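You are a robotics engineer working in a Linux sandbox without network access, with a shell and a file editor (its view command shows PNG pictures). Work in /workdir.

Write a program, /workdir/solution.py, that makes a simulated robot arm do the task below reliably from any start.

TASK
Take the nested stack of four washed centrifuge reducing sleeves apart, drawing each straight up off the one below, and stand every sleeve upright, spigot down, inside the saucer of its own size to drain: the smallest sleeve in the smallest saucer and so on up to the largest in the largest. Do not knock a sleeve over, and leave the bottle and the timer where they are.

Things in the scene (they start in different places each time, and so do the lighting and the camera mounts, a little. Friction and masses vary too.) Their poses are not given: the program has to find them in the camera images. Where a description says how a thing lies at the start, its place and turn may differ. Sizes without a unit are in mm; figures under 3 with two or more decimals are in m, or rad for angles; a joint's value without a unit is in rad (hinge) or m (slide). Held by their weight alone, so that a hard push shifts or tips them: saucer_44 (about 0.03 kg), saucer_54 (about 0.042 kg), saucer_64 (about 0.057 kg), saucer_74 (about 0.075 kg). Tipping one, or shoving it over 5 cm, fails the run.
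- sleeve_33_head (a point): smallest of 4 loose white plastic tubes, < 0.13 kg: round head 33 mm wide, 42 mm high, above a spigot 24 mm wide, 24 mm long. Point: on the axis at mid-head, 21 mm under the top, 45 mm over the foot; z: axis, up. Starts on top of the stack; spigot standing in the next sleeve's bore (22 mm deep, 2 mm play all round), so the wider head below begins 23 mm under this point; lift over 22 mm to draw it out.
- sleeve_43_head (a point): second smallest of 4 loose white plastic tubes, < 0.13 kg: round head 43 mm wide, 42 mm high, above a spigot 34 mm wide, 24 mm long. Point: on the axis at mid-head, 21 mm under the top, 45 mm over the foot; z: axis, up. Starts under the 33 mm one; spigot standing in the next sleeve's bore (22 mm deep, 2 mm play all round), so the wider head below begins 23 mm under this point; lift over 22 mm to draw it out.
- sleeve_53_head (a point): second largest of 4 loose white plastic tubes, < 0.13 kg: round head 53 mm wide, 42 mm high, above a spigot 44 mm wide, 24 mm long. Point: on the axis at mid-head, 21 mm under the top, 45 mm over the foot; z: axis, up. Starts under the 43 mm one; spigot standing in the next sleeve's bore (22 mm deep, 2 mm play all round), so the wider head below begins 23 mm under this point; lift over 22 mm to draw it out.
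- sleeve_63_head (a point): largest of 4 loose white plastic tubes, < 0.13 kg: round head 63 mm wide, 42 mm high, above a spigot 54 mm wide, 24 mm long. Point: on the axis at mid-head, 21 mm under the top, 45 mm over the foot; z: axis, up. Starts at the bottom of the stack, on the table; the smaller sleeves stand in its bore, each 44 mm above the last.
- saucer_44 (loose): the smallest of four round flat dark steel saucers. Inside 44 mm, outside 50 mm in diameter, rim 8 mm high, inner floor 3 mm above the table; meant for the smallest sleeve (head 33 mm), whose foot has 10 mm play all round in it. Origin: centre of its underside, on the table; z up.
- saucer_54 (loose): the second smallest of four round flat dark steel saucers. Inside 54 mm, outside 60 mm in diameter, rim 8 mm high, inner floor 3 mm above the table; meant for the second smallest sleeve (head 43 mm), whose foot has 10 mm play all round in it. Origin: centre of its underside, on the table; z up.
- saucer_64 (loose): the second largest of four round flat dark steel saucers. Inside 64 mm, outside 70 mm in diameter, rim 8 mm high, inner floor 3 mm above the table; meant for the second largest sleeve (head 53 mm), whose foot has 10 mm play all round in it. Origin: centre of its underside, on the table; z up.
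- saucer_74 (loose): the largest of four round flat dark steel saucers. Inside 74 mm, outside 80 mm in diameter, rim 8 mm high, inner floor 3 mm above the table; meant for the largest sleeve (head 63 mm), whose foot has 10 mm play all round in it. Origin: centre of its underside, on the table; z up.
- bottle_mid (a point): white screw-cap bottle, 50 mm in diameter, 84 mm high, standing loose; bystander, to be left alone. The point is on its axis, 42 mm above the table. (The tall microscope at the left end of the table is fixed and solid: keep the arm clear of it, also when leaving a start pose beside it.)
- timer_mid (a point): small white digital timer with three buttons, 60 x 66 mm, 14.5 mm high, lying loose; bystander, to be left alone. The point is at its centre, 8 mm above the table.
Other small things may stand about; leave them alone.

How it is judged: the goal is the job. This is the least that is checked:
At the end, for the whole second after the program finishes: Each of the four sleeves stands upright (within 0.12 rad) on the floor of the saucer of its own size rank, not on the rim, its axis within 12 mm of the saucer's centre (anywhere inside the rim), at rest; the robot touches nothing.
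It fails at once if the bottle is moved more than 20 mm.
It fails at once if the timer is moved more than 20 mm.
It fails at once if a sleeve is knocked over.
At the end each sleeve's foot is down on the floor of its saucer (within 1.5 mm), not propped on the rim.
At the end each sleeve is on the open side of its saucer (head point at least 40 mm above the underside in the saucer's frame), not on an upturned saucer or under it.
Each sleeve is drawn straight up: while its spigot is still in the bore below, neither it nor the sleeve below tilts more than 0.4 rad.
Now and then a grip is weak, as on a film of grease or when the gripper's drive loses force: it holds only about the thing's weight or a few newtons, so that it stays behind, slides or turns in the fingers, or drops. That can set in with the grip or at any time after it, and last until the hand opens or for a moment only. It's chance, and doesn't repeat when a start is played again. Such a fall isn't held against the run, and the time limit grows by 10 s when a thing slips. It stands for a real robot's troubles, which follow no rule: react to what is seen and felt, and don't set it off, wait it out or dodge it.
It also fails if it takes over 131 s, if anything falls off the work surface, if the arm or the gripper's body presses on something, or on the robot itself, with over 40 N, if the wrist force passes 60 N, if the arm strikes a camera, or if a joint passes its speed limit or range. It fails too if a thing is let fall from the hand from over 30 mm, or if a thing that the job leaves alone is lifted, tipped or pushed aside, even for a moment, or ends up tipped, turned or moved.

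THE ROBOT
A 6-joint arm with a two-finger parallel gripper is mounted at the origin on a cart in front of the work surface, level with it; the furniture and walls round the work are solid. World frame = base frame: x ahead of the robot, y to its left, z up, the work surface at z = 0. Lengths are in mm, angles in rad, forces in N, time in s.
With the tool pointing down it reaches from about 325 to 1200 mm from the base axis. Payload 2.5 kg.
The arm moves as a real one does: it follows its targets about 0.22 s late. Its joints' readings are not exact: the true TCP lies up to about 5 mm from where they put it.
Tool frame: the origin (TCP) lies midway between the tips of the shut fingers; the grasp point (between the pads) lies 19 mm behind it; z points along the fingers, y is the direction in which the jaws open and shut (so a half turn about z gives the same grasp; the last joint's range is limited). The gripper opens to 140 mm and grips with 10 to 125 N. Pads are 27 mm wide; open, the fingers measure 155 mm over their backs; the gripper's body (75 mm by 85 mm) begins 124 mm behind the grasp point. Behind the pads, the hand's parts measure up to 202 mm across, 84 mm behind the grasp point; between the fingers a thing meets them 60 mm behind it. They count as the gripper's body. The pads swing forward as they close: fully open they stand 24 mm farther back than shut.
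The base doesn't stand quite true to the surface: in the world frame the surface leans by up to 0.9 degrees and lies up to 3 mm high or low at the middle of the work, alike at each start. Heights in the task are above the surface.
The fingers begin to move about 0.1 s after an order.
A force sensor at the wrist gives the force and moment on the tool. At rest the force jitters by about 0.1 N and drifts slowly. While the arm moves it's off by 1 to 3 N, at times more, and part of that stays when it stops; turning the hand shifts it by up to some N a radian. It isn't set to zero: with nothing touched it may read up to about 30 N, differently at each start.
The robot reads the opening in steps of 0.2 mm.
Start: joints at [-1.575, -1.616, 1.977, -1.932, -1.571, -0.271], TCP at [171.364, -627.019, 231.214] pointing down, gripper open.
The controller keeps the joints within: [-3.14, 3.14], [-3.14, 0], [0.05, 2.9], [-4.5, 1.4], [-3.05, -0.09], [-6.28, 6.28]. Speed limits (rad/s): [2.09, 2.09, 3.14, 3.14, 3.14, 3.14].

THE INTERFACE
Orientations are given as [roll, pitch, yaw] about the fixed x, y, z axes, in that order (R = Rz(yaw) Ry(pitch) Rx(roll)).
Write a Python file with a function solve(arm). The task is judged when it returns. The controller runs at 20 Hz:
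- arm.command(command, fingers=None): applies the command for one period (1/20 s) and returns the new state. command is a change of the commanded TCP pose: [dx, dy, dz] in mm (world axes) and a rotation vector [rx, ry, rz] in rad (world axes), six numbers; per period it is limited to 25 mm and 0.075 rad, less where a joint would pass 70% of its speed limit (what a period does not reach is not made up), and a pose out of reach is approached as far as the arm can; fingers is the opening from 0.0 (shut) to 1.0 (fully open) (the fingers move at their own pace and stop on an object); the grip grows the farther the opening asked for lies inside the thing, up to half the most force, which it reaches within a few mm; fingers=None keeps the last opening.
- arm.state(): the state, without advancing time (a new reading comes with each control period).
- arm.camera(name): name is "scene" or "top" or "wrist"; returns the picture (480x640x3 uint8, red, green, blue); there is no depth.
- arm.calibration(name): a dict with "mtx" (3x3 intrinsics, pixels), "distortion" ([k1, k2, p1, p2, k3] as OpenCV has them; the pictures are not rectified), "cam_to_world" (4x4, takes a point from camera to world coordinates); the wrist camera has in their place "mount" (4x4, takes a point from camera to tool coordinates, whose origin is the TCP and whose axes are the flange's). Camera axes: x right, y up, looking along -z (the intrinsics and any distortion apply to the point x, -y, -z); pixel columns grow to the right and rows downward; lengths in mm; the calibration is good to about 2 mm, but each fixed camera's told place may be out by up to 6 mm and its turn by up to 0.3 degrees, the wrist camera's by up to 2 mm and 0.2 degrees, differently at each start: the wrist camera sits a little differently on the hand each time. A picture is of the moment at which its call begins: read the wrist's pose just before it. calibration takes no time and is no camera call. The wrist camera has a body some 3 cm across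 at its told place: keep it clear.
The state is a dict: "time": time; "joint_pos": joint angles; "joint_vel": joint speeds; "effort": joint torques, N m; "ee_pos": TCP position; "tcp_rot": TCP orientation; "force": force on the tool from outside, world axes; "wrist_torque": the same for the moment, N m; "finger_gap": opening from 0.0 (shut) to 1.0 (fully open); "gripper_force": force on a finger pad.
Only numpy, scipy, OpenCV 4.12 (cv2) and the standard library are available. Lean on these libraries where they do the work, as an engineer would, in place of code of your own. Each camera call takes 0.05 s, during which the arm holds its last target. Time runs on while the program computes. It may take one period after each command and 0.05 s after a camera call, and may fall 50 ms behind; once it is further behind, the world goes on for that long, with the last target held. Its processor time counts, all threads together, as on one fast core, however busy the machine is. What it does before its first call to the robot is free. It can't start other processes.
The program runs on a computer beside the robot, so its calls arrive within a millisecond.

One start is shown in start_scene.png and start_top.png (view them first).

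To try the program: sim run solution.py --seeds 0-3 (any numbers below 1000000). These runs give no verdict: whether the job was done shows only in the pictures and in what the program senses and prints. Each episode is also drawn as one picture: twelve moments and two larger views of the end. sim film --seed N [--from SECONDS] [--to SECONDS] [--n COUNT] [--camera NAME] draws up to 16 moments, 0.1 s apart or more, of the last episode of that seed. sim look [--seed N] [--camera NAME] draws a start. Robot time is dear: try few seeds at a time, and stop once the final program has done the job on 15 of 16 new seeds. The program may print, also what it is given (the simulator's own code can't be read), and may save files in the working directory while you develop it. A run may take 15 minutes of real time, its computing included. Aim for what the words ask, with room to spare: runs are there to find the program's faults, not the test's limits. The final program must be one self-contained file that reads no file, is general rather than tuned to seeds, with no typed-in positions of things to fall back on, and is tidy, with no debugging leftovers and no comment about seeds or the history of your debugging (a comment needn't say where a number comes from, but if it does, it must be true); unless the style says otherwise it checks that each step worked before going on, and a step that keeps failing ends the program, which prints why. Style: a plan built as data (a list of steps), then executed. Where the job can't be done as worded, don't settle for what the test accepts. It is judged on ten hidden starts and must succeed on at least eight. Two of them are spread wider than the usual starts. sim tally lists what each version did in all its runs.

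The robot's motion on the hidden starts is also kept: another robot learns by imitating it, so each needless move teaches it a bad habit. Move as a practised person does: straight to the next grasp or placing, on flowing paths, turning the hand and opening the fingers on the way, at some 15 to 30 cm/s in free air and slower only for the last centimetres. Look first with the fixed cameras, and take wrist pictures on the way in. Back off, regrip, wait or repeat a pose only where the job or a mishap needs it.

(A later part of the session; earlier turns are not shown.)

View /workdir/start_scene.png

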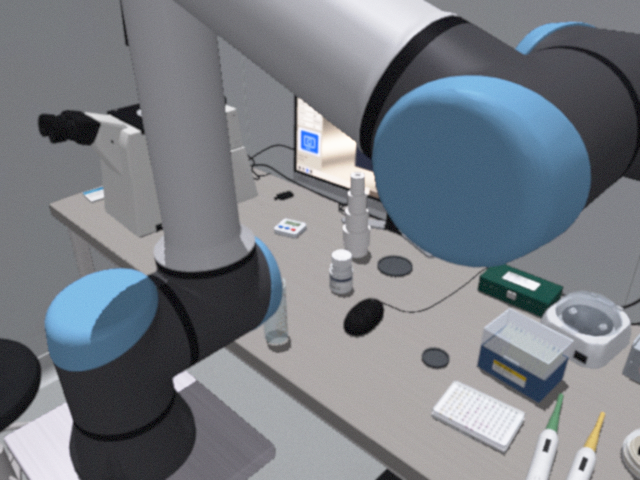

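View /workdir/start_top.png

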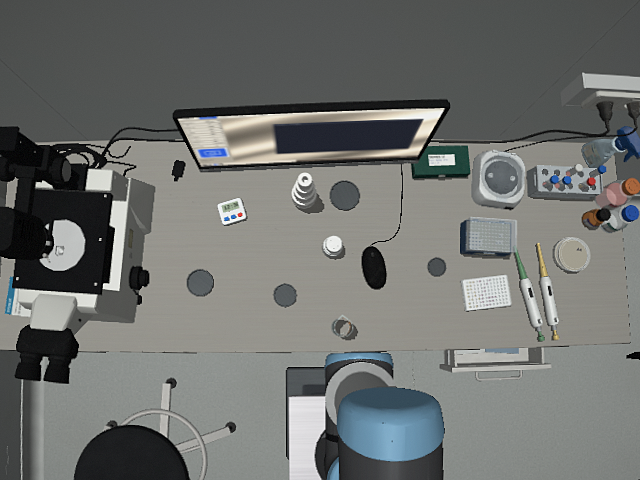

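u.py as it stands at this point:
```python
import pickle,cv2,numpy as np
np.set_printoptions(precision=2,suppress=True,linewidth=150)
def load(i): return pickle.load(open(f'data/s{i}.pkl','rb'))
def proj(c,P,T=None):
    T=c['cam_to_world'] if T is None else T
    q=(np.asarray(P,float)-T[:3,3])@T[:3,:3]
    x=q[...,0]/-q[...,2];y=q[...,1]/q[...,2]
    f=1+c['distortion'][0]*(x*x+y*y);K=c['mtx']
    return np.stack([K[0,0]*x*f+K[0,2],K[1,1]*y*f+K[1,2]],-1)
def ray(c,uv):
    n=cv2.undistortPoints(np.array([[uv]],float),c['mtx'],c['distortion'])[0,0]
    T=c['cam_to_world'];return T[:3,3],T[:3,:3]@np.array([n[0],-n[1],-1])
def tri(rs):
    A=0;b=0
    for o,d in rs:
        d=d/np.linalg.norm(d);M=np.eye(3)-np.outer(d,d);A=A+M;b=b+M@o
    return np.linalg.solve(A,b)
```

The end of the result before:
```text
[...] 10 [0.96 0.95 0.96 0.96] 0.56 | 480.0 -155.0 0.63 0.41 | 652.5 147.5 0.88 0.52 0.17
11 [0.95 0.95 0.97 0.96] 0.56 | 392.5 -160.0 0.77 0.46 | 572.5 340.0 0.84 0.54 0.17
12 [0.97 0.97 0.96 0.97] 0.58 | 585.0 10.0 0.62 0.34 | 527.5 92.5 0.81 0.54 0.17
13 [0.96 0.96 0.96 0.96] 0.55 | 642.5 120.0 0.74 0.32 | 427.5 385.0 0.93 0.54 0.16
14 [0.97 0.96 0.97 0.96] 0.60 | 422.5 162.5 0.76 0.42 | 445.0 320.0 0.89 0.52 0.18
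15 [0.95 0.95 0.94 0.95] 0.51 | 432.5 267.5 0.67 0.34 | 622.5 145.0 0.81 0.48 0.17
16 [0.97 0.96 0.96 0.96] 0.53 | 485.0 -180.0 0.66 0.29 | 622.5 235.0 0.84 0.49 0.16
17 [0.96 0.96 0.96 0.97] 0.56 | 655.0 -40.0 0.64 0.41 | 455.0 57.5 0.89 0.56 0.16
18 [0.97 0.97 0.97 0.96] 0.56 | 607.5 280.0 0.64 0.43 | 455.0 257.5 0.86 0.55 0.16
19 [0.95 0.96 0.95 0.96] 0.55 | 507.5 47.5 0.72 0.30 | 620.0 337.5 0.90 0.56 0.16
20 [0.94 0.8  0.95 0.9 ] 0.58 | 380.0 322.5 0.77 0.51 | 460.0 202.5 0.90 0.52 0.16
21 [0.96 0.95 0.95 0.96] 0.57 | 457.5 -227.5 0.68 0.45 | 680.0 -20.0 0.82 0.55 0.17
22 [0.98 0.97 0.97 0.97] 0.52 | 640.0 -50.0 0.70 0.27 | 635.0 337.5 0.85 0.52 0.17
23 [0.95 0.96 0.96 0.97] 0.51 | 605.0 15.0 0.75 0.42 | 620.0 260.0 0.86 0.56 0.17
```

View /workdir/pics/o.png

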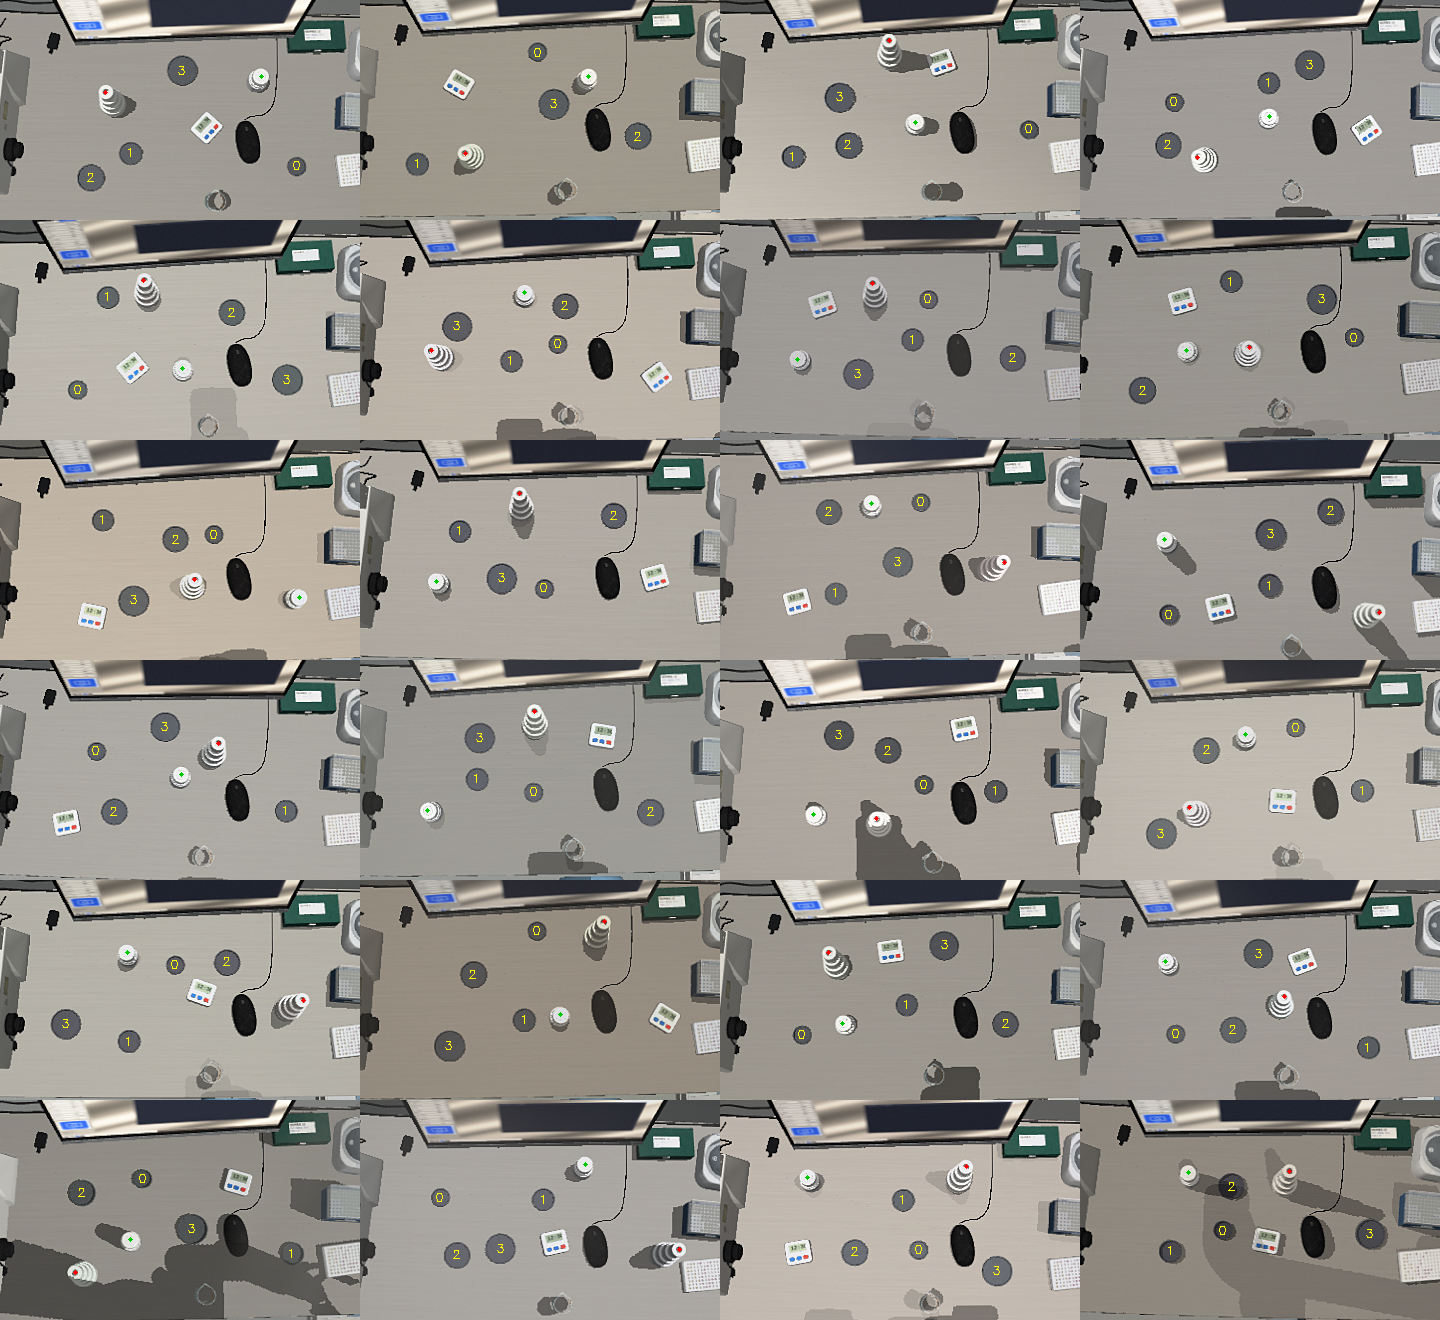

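```bash
cd /workdir; cat vis.py > probe2.py; cat >> probe2.py <<'E'
from scipy.spatial.transform import Rotation as Rot
import pickle,time
def hand(yaw,tilt): return Rot.from_euler('xyz',[np.pi,tilt,yaw])
def solve(arm):
    c=arm.calibration('top');v=View(arm.camera('top'),c,c['cam_to_world'])
    sa,_,_=saucers(v);i,j,_=peaks(stack(v),1)[0];st=np.array([XS[i],YS[j]])
    s=arm.state();cur=[s['ee_pos'].copy(),Rot.from_euler('xyz',s['tcp_rot']),s['tcp_rot'][2],0.]
    log=[];pics=[]
    def go(p,yaw,tilt,T,f,ctrl=None,every=0):
        p0,_,y0,t0=cur;n=int(T*20);p=np.array(p,float)
        ctrl=(p0+p)/2 if ctrl is None else np.array(ctrl)
        k=0
        while k<n:
            k+=1;u=min(k/n,1);u=u*u*(3-2*u)
            q=(1-u)**2*p0+2*u*(1-u)*ctrl+u*u*p;w=min(1,u*1.15);R=hand(y0+(yaw-y0)*w,t0+(tilt-t0)*w)
            s=arm.command(np.r_[q-cur[0],(R*cur[1].inv()).as_rotvec()],f);cur[0]=q;cur[1]=R;log.append((q,s))
            if every and k%every==0: pics.append((arm.state(),arm.camera('wrist')))
        cur[2:]=yaw,tilt
    go([*st,290],-np.pi,.2,5,.5,[480,-350,300],10)
    go([*st,290],-np.pi,.2,.6,.5,every=12)
    sc=[arm.camera('scene')]
    go([*st,225],-np.pi,.2,.6,.5,every=6)
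    go([*st,225],-np.pi,.2,.6,.5,every=12)
    for f in (0,.25,.5,1):
        go([*st,225],-np.pi,.2,1.2,f,every=24);sc.append(arm.camera('scene'))
    go([*sa[2][:2],230],-np.pi,.2,2,.45,every=10)
    go([*sa[2][:2],230],-np.pi,.2,.5,.45,every=10);sc.append(arm.camera('scene'))
    n='data/q_%d.pkl'%(time.time()*1e6);print(n)
    pickle.dump(dict(log=log,pics=pics,sc=sc,st=st,sa=sa,cal={n:arm.calibration(n) for n in('top','scene','wrist')}),open(n,'wb'))
E
python3 -c "
from scipy.spatial.transform import Rotation as R;import numpy as np
print(R.from_euler('xyz',[np.pi,.2,-np.pi]).as_matrix().round(2))"

```

```text
[[-0.98 -0.    0.2 ]
 [-0.    1.    0.  ]
 [-0.2   0.   -0.98]]
```

```bash
cd /workdir; sim run probe2.py --seeds 2,20 | tee p2.log; i=0; for f in $(grep -o 'data/q_[0-9]*.pkl' p2.log); do mv $f data/q$i.pkl; i=$((i+1)); done
cat > t2.py <<'E'
from u import *
for n in (0,1):
    d=pickle.load(open(f'data/q{n}.pkl','rb'))
    P=[p[1][...,::-1] for p in d['pics']]
    print(len(P))
    idx=[5,7,8,10,13,14,15,17,22]
    cv2.imwrite(f'pics/w{n}.png',np.vstack([np.hstack([P[i] for i in idx[r*3:r*3+3]]) for r in range(3)]))
    if n==0:
        S=[x[...,::-1] for x in d['sc']]
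        cv2.imwrite('pics/sc.png',np.vstack([np.hstack(S[:3]),np.hstack(S[3:])]))
        for q,s in d['log'][85:250]: print('%.2f'%s['time'],q,s['ee_pos']-q,s['force'],'%.1f %.1f'%(s['finger_gap']*140,s['gripper_force']))
        print(s['joint_pos'])
E
python3 t2.py
```

View /workdir/pics/w0.png

View /workdir/pics/w1.png

View /workdir/pics/sc.png

```text
seed 2: ran (16.95 s, 0.05 s of it while the program computed)
  peaks (forces smoothed over 0.04 s; joint_speed as a share of its limit): {'wrist_N': 1.06, 'joint_speed': 0.35}
  printed:
    data/q_1799222126731950.pkl
seed 20: ran (17.0 s, 0.1 s of it while the program computed)
  peaks (forces smoothed over 0.04 s; joint_speed as a share of its limit): {'wrist_N': 1.28, 'joint_speed': 0.45}
  printed:
    data/q_1799222121784445.pkl
seed 2 drawn, picture: /workdir/pics/film_28_2.png
seed 20 drawn, picture: /workdir/pics/film_28_20.png
2 run
23
4.80 [658.37  72.68 290.84] [-13.96 -31.6    0.36] [ -0.54  -2.92 -12.58] 70.0 0.0
4.85 [661.24  79.16 290.76] [-13.43 -30.66   0.4 ] [ -0.58  -2.75 -12.89] 70.0 0.0
4.90 [663.93  85.25 290.67] [-12.82 -29.47   0.42] [ -0.99  -3.43 -12.51] 70.0 0.0
4.95 [666.42  90.93 290.58] [-12.14 -28.1    0.44] [ -0.93  -3.1  -12.85] 70.0 0.0
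5.00 [668.71  96.19 290.5 ] [-11.41 -26.57   0.44] [ -1.24  -3.38 -13.8 ] 70.0 0.0
5.10 [670.81 101.02 290.42] [ -8.13 -19.17   0.35] [  0.04  -3.24 -13.13] 70.0 0.0
5.15 [672.69 105.39 290.34] [ -7.93 -18.68   0.34] [ -1.22  -3.69 -12.63] 70.0 0.0
5.20 [674.37 109.3  290.26] [ -7.69 -18.1    0.35] [ -0.73  -3.16 -13.16] 70.0 0.0
5.25 [675.84 112.72 290.2 ] [ -7.29 -17.2    0.41] [ -0.47  -3.01 -12.25] 70.0 0.0
5.30 [677.09 115.66 290.14] [ -6.74 -15.96   0.35] [ -0.98  -2.99 -12.94] 70.0 0.0
5.35 [678.13 118.09 290.09] [ -6.08 -14.44   0.31] [ -0.86  -3.   -12.51] 70.0 0.0
5.40 [678.94 120.   290.05] [ -5.33 -12.7    0.27] [ -0.99  -2.6  -12.31] 70.0 0.0
5.45 [679.53 121.38 290.02] [ -4.51 -10.78   0.23] [ -0.72  -3.45 -12.51] 70.0 0.0
5.50 [679.88 122.22 290.01] [-3.65 -8.73  0.19] [ -1.42  -3.24 -12.51] 70.0 0.0
5.55 [680.  122.5 290. ] [-2.74 -6.57  0.14] [ -1.01  -3.2  -12.35] 70.0 0.0
5.65 [680.  122.5 290. ] [-1.31 -3.13  0.06] [ -0.76  -2.89 -12.69] 70.0 0.0
5.70 [680.  122.5 290. ] [-0.87 -2.08  0.03] [ -0.53  -3.29 -12.1 ] 70.0 0.0
5.75 [680.  122.5 290. ] [-0.57 -1.37  0.02] [ -0.7   -3.68 -12.26] 70.0 0.0
5.80 [680.  122.5 290. ] [-0.38 -0.89  0.01] [ -0.71  -3.47 -12.22] 70.0 0.0
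5.85 [680.  122.5 290. ] [-0.24 -0.57  0.  ] [ -0.97  -3.73 -12.24] 70.0 0.0
5.90 [680.  122.5 290. ] [-0.16 -0.37  0.  ] [ -0.9  -3.3 -12.2] 70.0 0.0
5.95 [680.  122.5 290. ] [-0.1  -0.24  0.  ] [ -1.14  -3.27 -12.31] 70.0 0.0
6.00 [680.  122.5 290. ] [-0.06 -0.15 -0.  ] [ -0.81  -3.33 -12.31] 70.0 0.0
6.05 [680.  122.5 290. ] [-0.04 -0.1  -0.  ] [ -1.27  -3.31 -12.1 ] 70.0 0.0
6.10 [680.  122.5 290. ] [-0.02 -0.06  0.  ] [ -0.79  -3.28 -12.21] 70.0 0.0
6.15 [680.  122.5 290. ] [-0.02 -0.04 -0.  ] [ -0.92  -3.19 -12.23] 70.0 0.0
6.20 [680.  122.5 290. ] [-0.01 -0.02 -0.  ] [ -0.57  -3.28 -12.32] 70.0 0.0
6.35 [680.   122.5  288.72] [ 0.   -0.    1.28] [ -0.95  -3.21 -12.12] 70.0 0.0
6.40 [680.   122.5  285.19] [ 0.02 -0.    4.74] [ -1.19  -3.58 -12.03] 70.0 0.0
6.45 [680.   122.5  279.84] [ 0.07 -0.    9.64] [ -0.84  -3.44 -11.44] 70.0 0.0
6.50 [680.   122.5  273.15] [ 0.14 -0.01 15.09] [ -0.99  -3.72 -11.75] 70.0 0.0
6.55 [680.   122.5  265.55] [ 0.21 -0.01 20.31] [ -0.29  -3.34 -11.66] 70.0 0.0
6.60 [680.  122.5 257.5] [ 0.27 -0.01 24.71] [ -1.24  -4.11 -11.75] 70.0 0.0
6.70 [680.   122.5  249.45] [ 0.22 -0.01 22.53] [ -0.36  -3.04 -13.34] 70.0 0.0
6.75 [680.   122.5  241.85] [ 0.15 -0.01 25.06] [ -0.1   -2.99 -12.02] 70.0 0.0
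6.80 [680.   122.5  235.16] [ 0.17 -0.01 26.38] [  0.15  -2.86 -12.08] 70.0 0.0
6.85 [680.   122.5  229.81] [ 0.26 -0.02 25.92] [ -0.31  -3.43 -11.54] 70.0 0.0
6.90 [680.   122.5  226.28] [ 0.27 -0.02 23.34] [ -0.99  -3.47 -11.98] 70.0 0.0
6.95 [680.  122.5 225. ] [ 0.2  -0.02 18.64] [ -0.52  -3.3  -12.58] 70.0 0.0
7.05 [680.  122.5 225. ] [ 0.02 -0.01  9.1 ] [ -0.86  -3.16 -13.07] 70.0 0.0
7.10 [680.  122.5 225. ] [-0.06 -0.    6.  ] [ -0.94  -3.2  -12.69] 70.0 0.0
7.15 [680.  122.5 225. ] [-0.08  0.    3.91] [ -0.51  -3.14 -12.25] 70.0 0.0
7.20 [680.  122.5 225. ] [-0.08  0.    2.53] [ -0.82  -3.57 -12.38] 70.0 0.0
7.25 [680.  122.5 225. ] [-0.06 -0.    1.63] [ -1.22  -3.42 -12.56] 70.0 0.0
7.30 [680.  122.5 225. ] [-0.04  0.    1.05] [ -0.77  -3.34 -12.26] 70.0 0.0
7.35 [680.  122.5 225. ] [-0.03  0.    0.68] [ -1.05  -3.15 -12.34] 70.0 0.0
7.40 [680.  122.5 225. ] [-0.02 -0.    0.43] [ -1.02  -3.33 -12.19] 70.0 0.0
7.45 [680.  122.5 225. ] [-0.01  0.    0.28] [ -0.9   -3.29 -12.33] 70.0 0.0
7.50 [680.  122.5 225. ] [-0.01 -0.    0.18] [ -0.93  -3.35 -12.17] 70.0 0.0
7.55 [680.  122.5 225. ] [-0.    0.    0.11] [ -0.82  -3.26 -12.17] 70.0 0.0
7.60 [680.  122.5 225. ] [-0.   -0.    0.07] [ -0.98  -3.13 -12.21] 70.0 0.0
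7.70 [680.  122.5 225. ] [-0.    0.    0.03] [ -0.83  -2.93 -12.31] 70.0 0.0
7.75 [680.  122.5 225. ] [0.   0.   0.02] [ -1.13  -3.19 -12.44] 70.0 0.0
7.80 [680.  122.5 225. ] [0.   0.   0.02] [ -0.88  -3.31 -12.34] 60.1 0.0
7.85 [680.  122.5 225. ] [ 0.   -0.    0.01] [ -0.87  -3.14 -12.39] 47.6 0.0
7.90 [680.  122.5 225. ] [ 0. -0.  0.] [ -1.17  -3.15 -12.55] 35.1 0.0
7.95 [680.  122.5 225. ] [0. 0. 0.] [ -0.91  -3.15 -12.16] 22.6 0.0
8.00 [680.  122.5 225. ] [-0. -0. -0.] [ -0.69  -3.37 -12.31] 10.1 0.0
8.05 [680.  122.5 225. ] [ 0.  0. -0.] [ -0.89  -3.33 -12.22] 0.7 0.0
8.10 [680.  122.5 225. ] [0. 0. 0.] [ -0.85  -3.41 -12.05] 0.0 0.0
8.15 [680.  122.5 225. ] [ 0. -0.  0.] [ -0.56  -3.14 -12.27] 0.0 0.0
8.20 [680.  122.5 225. ] [0. 0. 0.] [ -0.73  -3.15 -12.05] 0.0 0.0
8.25 [680.  122.5 225. ] [ 0. -0. -0.] [ -1.02  -3.18 -12.21] 0.0 0.0
8.30 [680.  122.5 225. ] [0. 0. 0.] [ -0.88  -3.12 -12.1 ] 0.0 0.0
8.35 [680.  122.5 225. ] [0. 0. 0.] [ -0.75  -3.16 -12.  ] 0.0 0.0
8.40 [680.  122.5 225. ] [-0.  0. -0.] [ -0.8   -3.17 -12.3 ] 0.0 0.0
8.45 [680.  122.5 225. ] [ 0. -0.  0.] [ -0.88  -3.26 -12.33] 0.0 0.0
8.50 [680.  122.5 225. ] [ 0.   -0.    0.01] [ -0.78  -3.12 -12.4 ] 0.0 0.0
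8.55 [680.  122.5 225. ] [ 0. -0.  0.] [ -0.87  -3.25 -12.34] 0.0 0.0
8.60 [680.  122.5 225. ] [ 0. -0.  0.] [ -0.87  -3.34 -12.17] 0.0 0.0
8.65 [680.  122.5 225. ] [ 0. -0.  0.] [ -0.69  -3.22 -12.35] 0.0 0.0
8.70 [680.  122.5 225. ] [0. 0. 0.] [ -0.81  -3.36 -12.19] 0.0 0.0
8.75 [680.  122.5 225. ] [ 0.  0. -0.] [ -1.06  -3.22 -12.3 ] 0.0 0.0
8.80 [680.  122.5 225. ] [0. 0. 0.] [ -0.97  -3.19 -12.4 ] 0.0 0.0
8.85 [680.  122.5 225. ] [0. 0. 0.] [ -0.82  -3.09 -12.38] 0.0 0.0
9.00 [680.  122.5 225. ] [ 0.  0. -0.] [ -0.74  -3.24 -12.37] 0.0 0.0
9.05 [680.  122.5 225. ] [0. 0. 0.] [ -0.66  -3.39 -12.34] 0.0 0.0
9.10 [680.  122.5 225. ] [0. 0. 0.] [ -0.78  -3.22 -12.38] 10.0 0.0
9.15 [680.  122.5 225. ] [0. 0. 0.] [ -0.75  -3.37 -12.32] 22.3 0.0
9.20 [680.  122.5 225. ] [ 0. -0. -0.] [ -0.97  -3.11 -12.19] 33.7 0.0
9.25 [680.  122.5 225. ] [ 0. -0.  0.] [ -0.77  -3.32 -12.29] 34.9 0.0
9.30 [680.  122.5 225. ] [ 0.  0. -0.] [ -0.9   -3.29 -12.42] 34.9 0.0
9.35 [680.  122.5 225. ] [0. 0. 0.] [ -0.73  -3.14 -12.43] 34.9 0.0
9.40 [680.  122.5 225. ] [0. 0. 0.] [ -0.87  -3.19 -12.22] 34.9 0.0
9.45 [680.  122.5 225. ] [ 0. -0.  0.] [ -1.03  -3.08 -12.6 ] 34.9 0.0
9.50 [680.  122.5 225. ] [ 0. -0. -0.] [ -0.61  -3.04 -12.36] 34.9 0.0
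9.55 [680.  122.5 225. ] [ 0.  0. -0.] [ -0.99  -3.04 -12.21] 34.9 0.0
9.60 [680.  122.5 225. ] [ 0. -0.  0.] [ -0.81  -3.31 -12.28] 34.9 0.0
9.65 [680.  122.5 225. ] [ 0. -0. -0.] [ -0.95  -3.29 -12.33] 34.9 0.0
9.70 [680.  122.5 225. ] [-0. -0. -0.] [ -0.92  -3.16 -12.26] 34.9 0.0
9.75 [680.  122.5 225. ] [ 0. -0.  0.] [ -0.89  -3.26 -11.98] 34.9 0.0
9.80 [680.  122.5 225. ] [-0.  0.  0.] [ -0.66  -3.31 -12.19] 34.9 0.0
9.85 [680.  122.5 225. ] [0. 0. 0.] [ -0.89  -3.41 -12.22] 34.9 0.0
9.90 [680.  122.5 225. ] [ 0. -0.  0.] [ -0.9   -3.1  -12.14] 34.9 0.0
9.95 [680.  122.5 225. ] [0. 0. 0.] [ -0.89  -3.01 -12.39] 34.9 0.0
10.00 [680.  122.5 225. ] [0. 0. 0.] [ -0.88  -3.18 -12.22] 34.9 0.0
10.05 [680.  122.5 225. ] [ 0. -0.  0.] [ -0.79  -3.43 -12.1 ] 34.9 0.0
10.10 [680.  122.5 225. ] [0. 0. 0.] [ -1.07  -3.07 -12.47] 34.9 0.0
10.15 [680.  122.5 225. ] [ 0.  0. -0.] [ -0.84  -3.3  -12.28] 34.9 0.0
10.30 [680.  122.5 225. ] [ 0. -0.  0.] [ -0.84  -3.32 -12.31] 34.9 0.0
10.35 [680.  122.5 225. ] [ 0.  0. -0.] [ -1.15  -3.24 -12.31] 34.9 0.0
10.40 [680.  122.5 225. ] [ 0.  0. -0.] [ -1.04  -3.2  -12.25] 44.9 0.0
10.45 [680.  122.5 225. ] [-0.  0. -0.] [ -1.    -3.17 -12.26] 57.4 0.0
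10.50 [680.  122.5 225. ] [-0.  0. -0.] [ -0.95  -3.21 -12.12] 68.6 0.0
10.55 [680.  122.5 225. ] [0. 0. 0.] [ -0.88  -3.03 -12.34] 69.9 0.0
10.60 [680.  122.5 225. ] [ 0.01 -0.    0.  ] [ -1.1   -3.22 -12.14] 70.0 0.0
10.65 [680.  122.5 225. ] [-0. -0. -0.] [ -0.92  -3.28 -12.2 ] 70.0 0.0
10.70 [680.  122.5 225. ] [ 0. -0.  0.] [ -0.61  -3.13 -12.34] 70.0 0.0
10.75 [680.  122.5 225. ] [ 0.  0. -0.] [ -0.85  -3.14 -12.55] 70.0 0.0
10.80 [680.  122.5 225. ] [0. 0. 0.] [ -0.95  -3.22 -12.01] 70.0 0.0
10.85 [680.  122.5 225. ] [-0.  0. -0.] [ -0.76  -3.3  -12.28] 70.0 0.0
10.90 [680.  122.5 225. ] [0. 0. 0.] [ -0.75  -3.21 -12.21] 70.0 0.0
10.95 [680.  122.5 225. ] [ 0. -0. -0.] [ -0.9   -3.28 -12.07] 70.0 0.0
11.00 [680.  122.5 225. ] [0. 0. 0.] [ -0.79  -3.11 -12.26] 70.0 0.0
11.05 [680.  122.5 225. ] [0. 0. 0.] [ -0.77  -3.23 -12.35] 70.0 0.0
11.10 [680.  122.5 225. ] [-0.  0. -0.] [ -0.88  -3.07 -12.3 ] 70.0 0.0
11.15 [680.  122.5 225. ] [0. 0. 0.] [ -0.8   -3.39 -12.66] 70.0 0.0
11.20 [680.  122.5 225. ] [ 0. -0. -0.] [ -0.85  -3.   -12.01] 70.0 0.0
11.25 [680.  122.5 225. ] [0. 0. 0.] [ -0.99  -3.03 -12.55] 70.0 0.0
11.30 [680.  122.5 225. ] [-0. -0. -0.] [ -0.98  -3.2  -12.24] 70.0 0.0
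11.35 [680.  122.5 225. ] [ 0. -0.  0.] [ -0.71  -3.25 -12.09] 70.0 0.0
11.40 [680.  122.5 225. ] [0. 0. 0.] [ -0.63  -3.22 -12.35] 70.0 0.0
11.45 [680.  122.5 225. ] [ 0.  0. -0.] [ -0.9   -3.49 -12.51] 70.0 0.0
11.60 [680.  122.5 225. ] [ 0.  0. -0.] [ -1.01  -3.28 -12.17] 70.0 0.0
11.65 [680.  122.5 225. ] [0. 0. 0.] [ -1.03  -3.48 -11.95] 70.0 0.0
11.70 [680.  122.5 225. ] [-0.   -0.   -0.01] [ -0.94  -3.28 -12.11] 80.0 0.0
11.75 [680.  122.5 225. ] [-0. -0. -0.] [ -0.82  -3.36 -12.04] 92.3 0.0
11.80 [680.  122.5 225. ] [ 0. -0. -0.] [ -1.22  -2.97 -12.05] 104.8 0.0
11.85 [680.  122.5 225. ] [ 0.  0. -0.] [ -0.94  -3.24 -11.75] 117.3 0.0
11.90 [680.  122.5 225. ] [ 0. -0. -0.] [ -1.06  -3.36 -11.8 ] 130.0 0.0
11.95 [680.  122.5 225. ] [0. 0. 0.] [ -0.85  -3.39 -11.77] 139.4 0.0
12.00 [680.  122.5 225. ] [ 0.01 -0.    0.01] [ -0.65  -3.27 -12.25] 139.9 0.0
12.05 [680.  122.5 225. ] [ 0.   -0.    0.01] [ -0.72  -3.42 -12.15] 139.9 0.0
12.10 [680.  122.5 225. ] [0.01 0.   0.  ] [ -0.64  -3.34 -12.23] 139.9 0.0
12.15 [680.  122.5 225. ] [0. 0. 0.] [ -0.76  -3.19 -11.96] 139.9 0.0
12.20 [680.  122.5 225. ] [0. 0. 0.] [ -1.03  -3.2  -12.21] 139.9 0.0
12.25 [680.  122.5 225. ] [-0.  0. -0.] [ -0.7   -3.26 -12.17] 139.9 0.0
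12.30 [680.  122.5 225. ] [0. 0. 0.] [ -0.87  -3.17 -12.16] 139.9 0.0
12.35 [680.  122.5 225. ] [0. 0. 0.] [ -0.55  -3.46 -12.34] 139.9 0.0
12.40 [680.  122.5 225. ] [0. 0. 0.] [ -0.72  -3.45 -12.2 ] 139.9 0.0
12.45 [680.  122.5 225. ] [0. 0. 0.] [ -0.79  -3.35 -12.43] 139.9 0.0
12.50 [680.  122.5 225. ] [0. 0. 0.] [ -0.84  -3.53 -12.49] 139.9 0.0
12.55 [680.  122.5 225. ] [ 0. -0.  0.] [ -0.89  -3.54 -12.37] 139.9 0.0
12.60 [680.  122.5 225. ] [ 0. -0.  0.] [ -0.92  -3.48 -12.39] 139.9 0.0
12.65 [680.  122.5 225. ] [ 0.  0. -0.] [ -0.89  -3.35 -12.35] 139.9 0.0
12.70 [680.  122.5 225. ] [0. 0. 0.] [ -0.69  -3.59 -12.08] 139.9 0.0
12.75 [680.  122.5 225. ] [ 0. -0.  0.] [ -0.76  -3.25 -12.35] 139.9 0.0
12.90 [679.59 122.71 225.01] [ 0.42 -0.21 -0.01] [ -0.78  -3.22 -12.27] 139.9 0.0
12.95 [678.37 123.33 225.04] [ 1.6  -0.82 -0.03] [ -0.56  -3.59 -12.21] 139.9 0.0
13.00 [676.39 124.34 225.08] [ 3.42 -1.75 -0.06] [ -0.23  -3.6  -12.75] 130.1 0.0
13.05 [673.7  125.72 225.14] [ 5.64 -2.91 -0.12] [ -0.18  -3.16 -12.59] 117.6 0.0
13.10 [670.33 127.44 225.21] [ 8.12 -4.17 -0.19] [ -0.13  -3.29 -12.35] 105.2 0.0
13.15 [666.33 129.49 225.3 ] [10.7  -5.48 -0.25] [  0.11  -3.54 -12.32] 92.7 0.0
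13.20 [661.74 131.83 225.41] [13.29 -6.81 -0.31] [ -0.1   -3.59 -12.74] 80.2 0.0
13.25 [656.6  134.46 225.52] [15.84 -8.1  -0.36] [ -0.38  -2.82 -12.  ] 67.7 0.0
13.30 [650.95 137.35 225.65] [18.28 -9.33 -0.41] [ -0.7   -2.94 -12.09] 63.2 0.0
13.35 [644.84 140.47 225.78] [ 20.6  -10.5   -0.45] [ -0.31  -3.51 -13.16] 63.0 0.0
13.45 [638.31 143.81 225.93] [18.35 -9.31 -0.35] [ -1.55  -3.15 -12.24] 63.0 0.0
13.50 [631.4  147.34 226.08] [ 21.17 -10.73  -0.4 ] [ -0.19  -3.59 -12.32] 63.0 0.0
13.55 [624.15 151.05 226.24] [ 23.99 -12.17  -0.44] [ -0.46  -3.41 -12.66] 63.0 0.0
13.60 [616.61 154.9  226.41] [ 26.44 -13.43  -0.54] [ -0.82  -4.28 -12.45] 63.0 0.0
13.65 [608.81 158.89 226.58] [ 28.55 -14.48  -0.57] [ -0.15  -3.88 -11.81] 63.0 0.0
13.70 [600.8  162.98 226.76] [ 30.34 -15.35  -0.55] [ -0.64  -4.19 -12.48] 63.0 0.0
13.75 [592.62 167.16 226.94] [ 31.78 -16.05  -0.55] [ -0.32  -3.79 -12.76] 63.0 0.0
13.80 [584.32 171.4  227.13] [ 32.95 -16.61  -0.55] [ -0.73  -3.96 -12.21] 63.0 0.0
[-0.04 -1.74  2.15 -2.18 -1.56  3.11]
23
```

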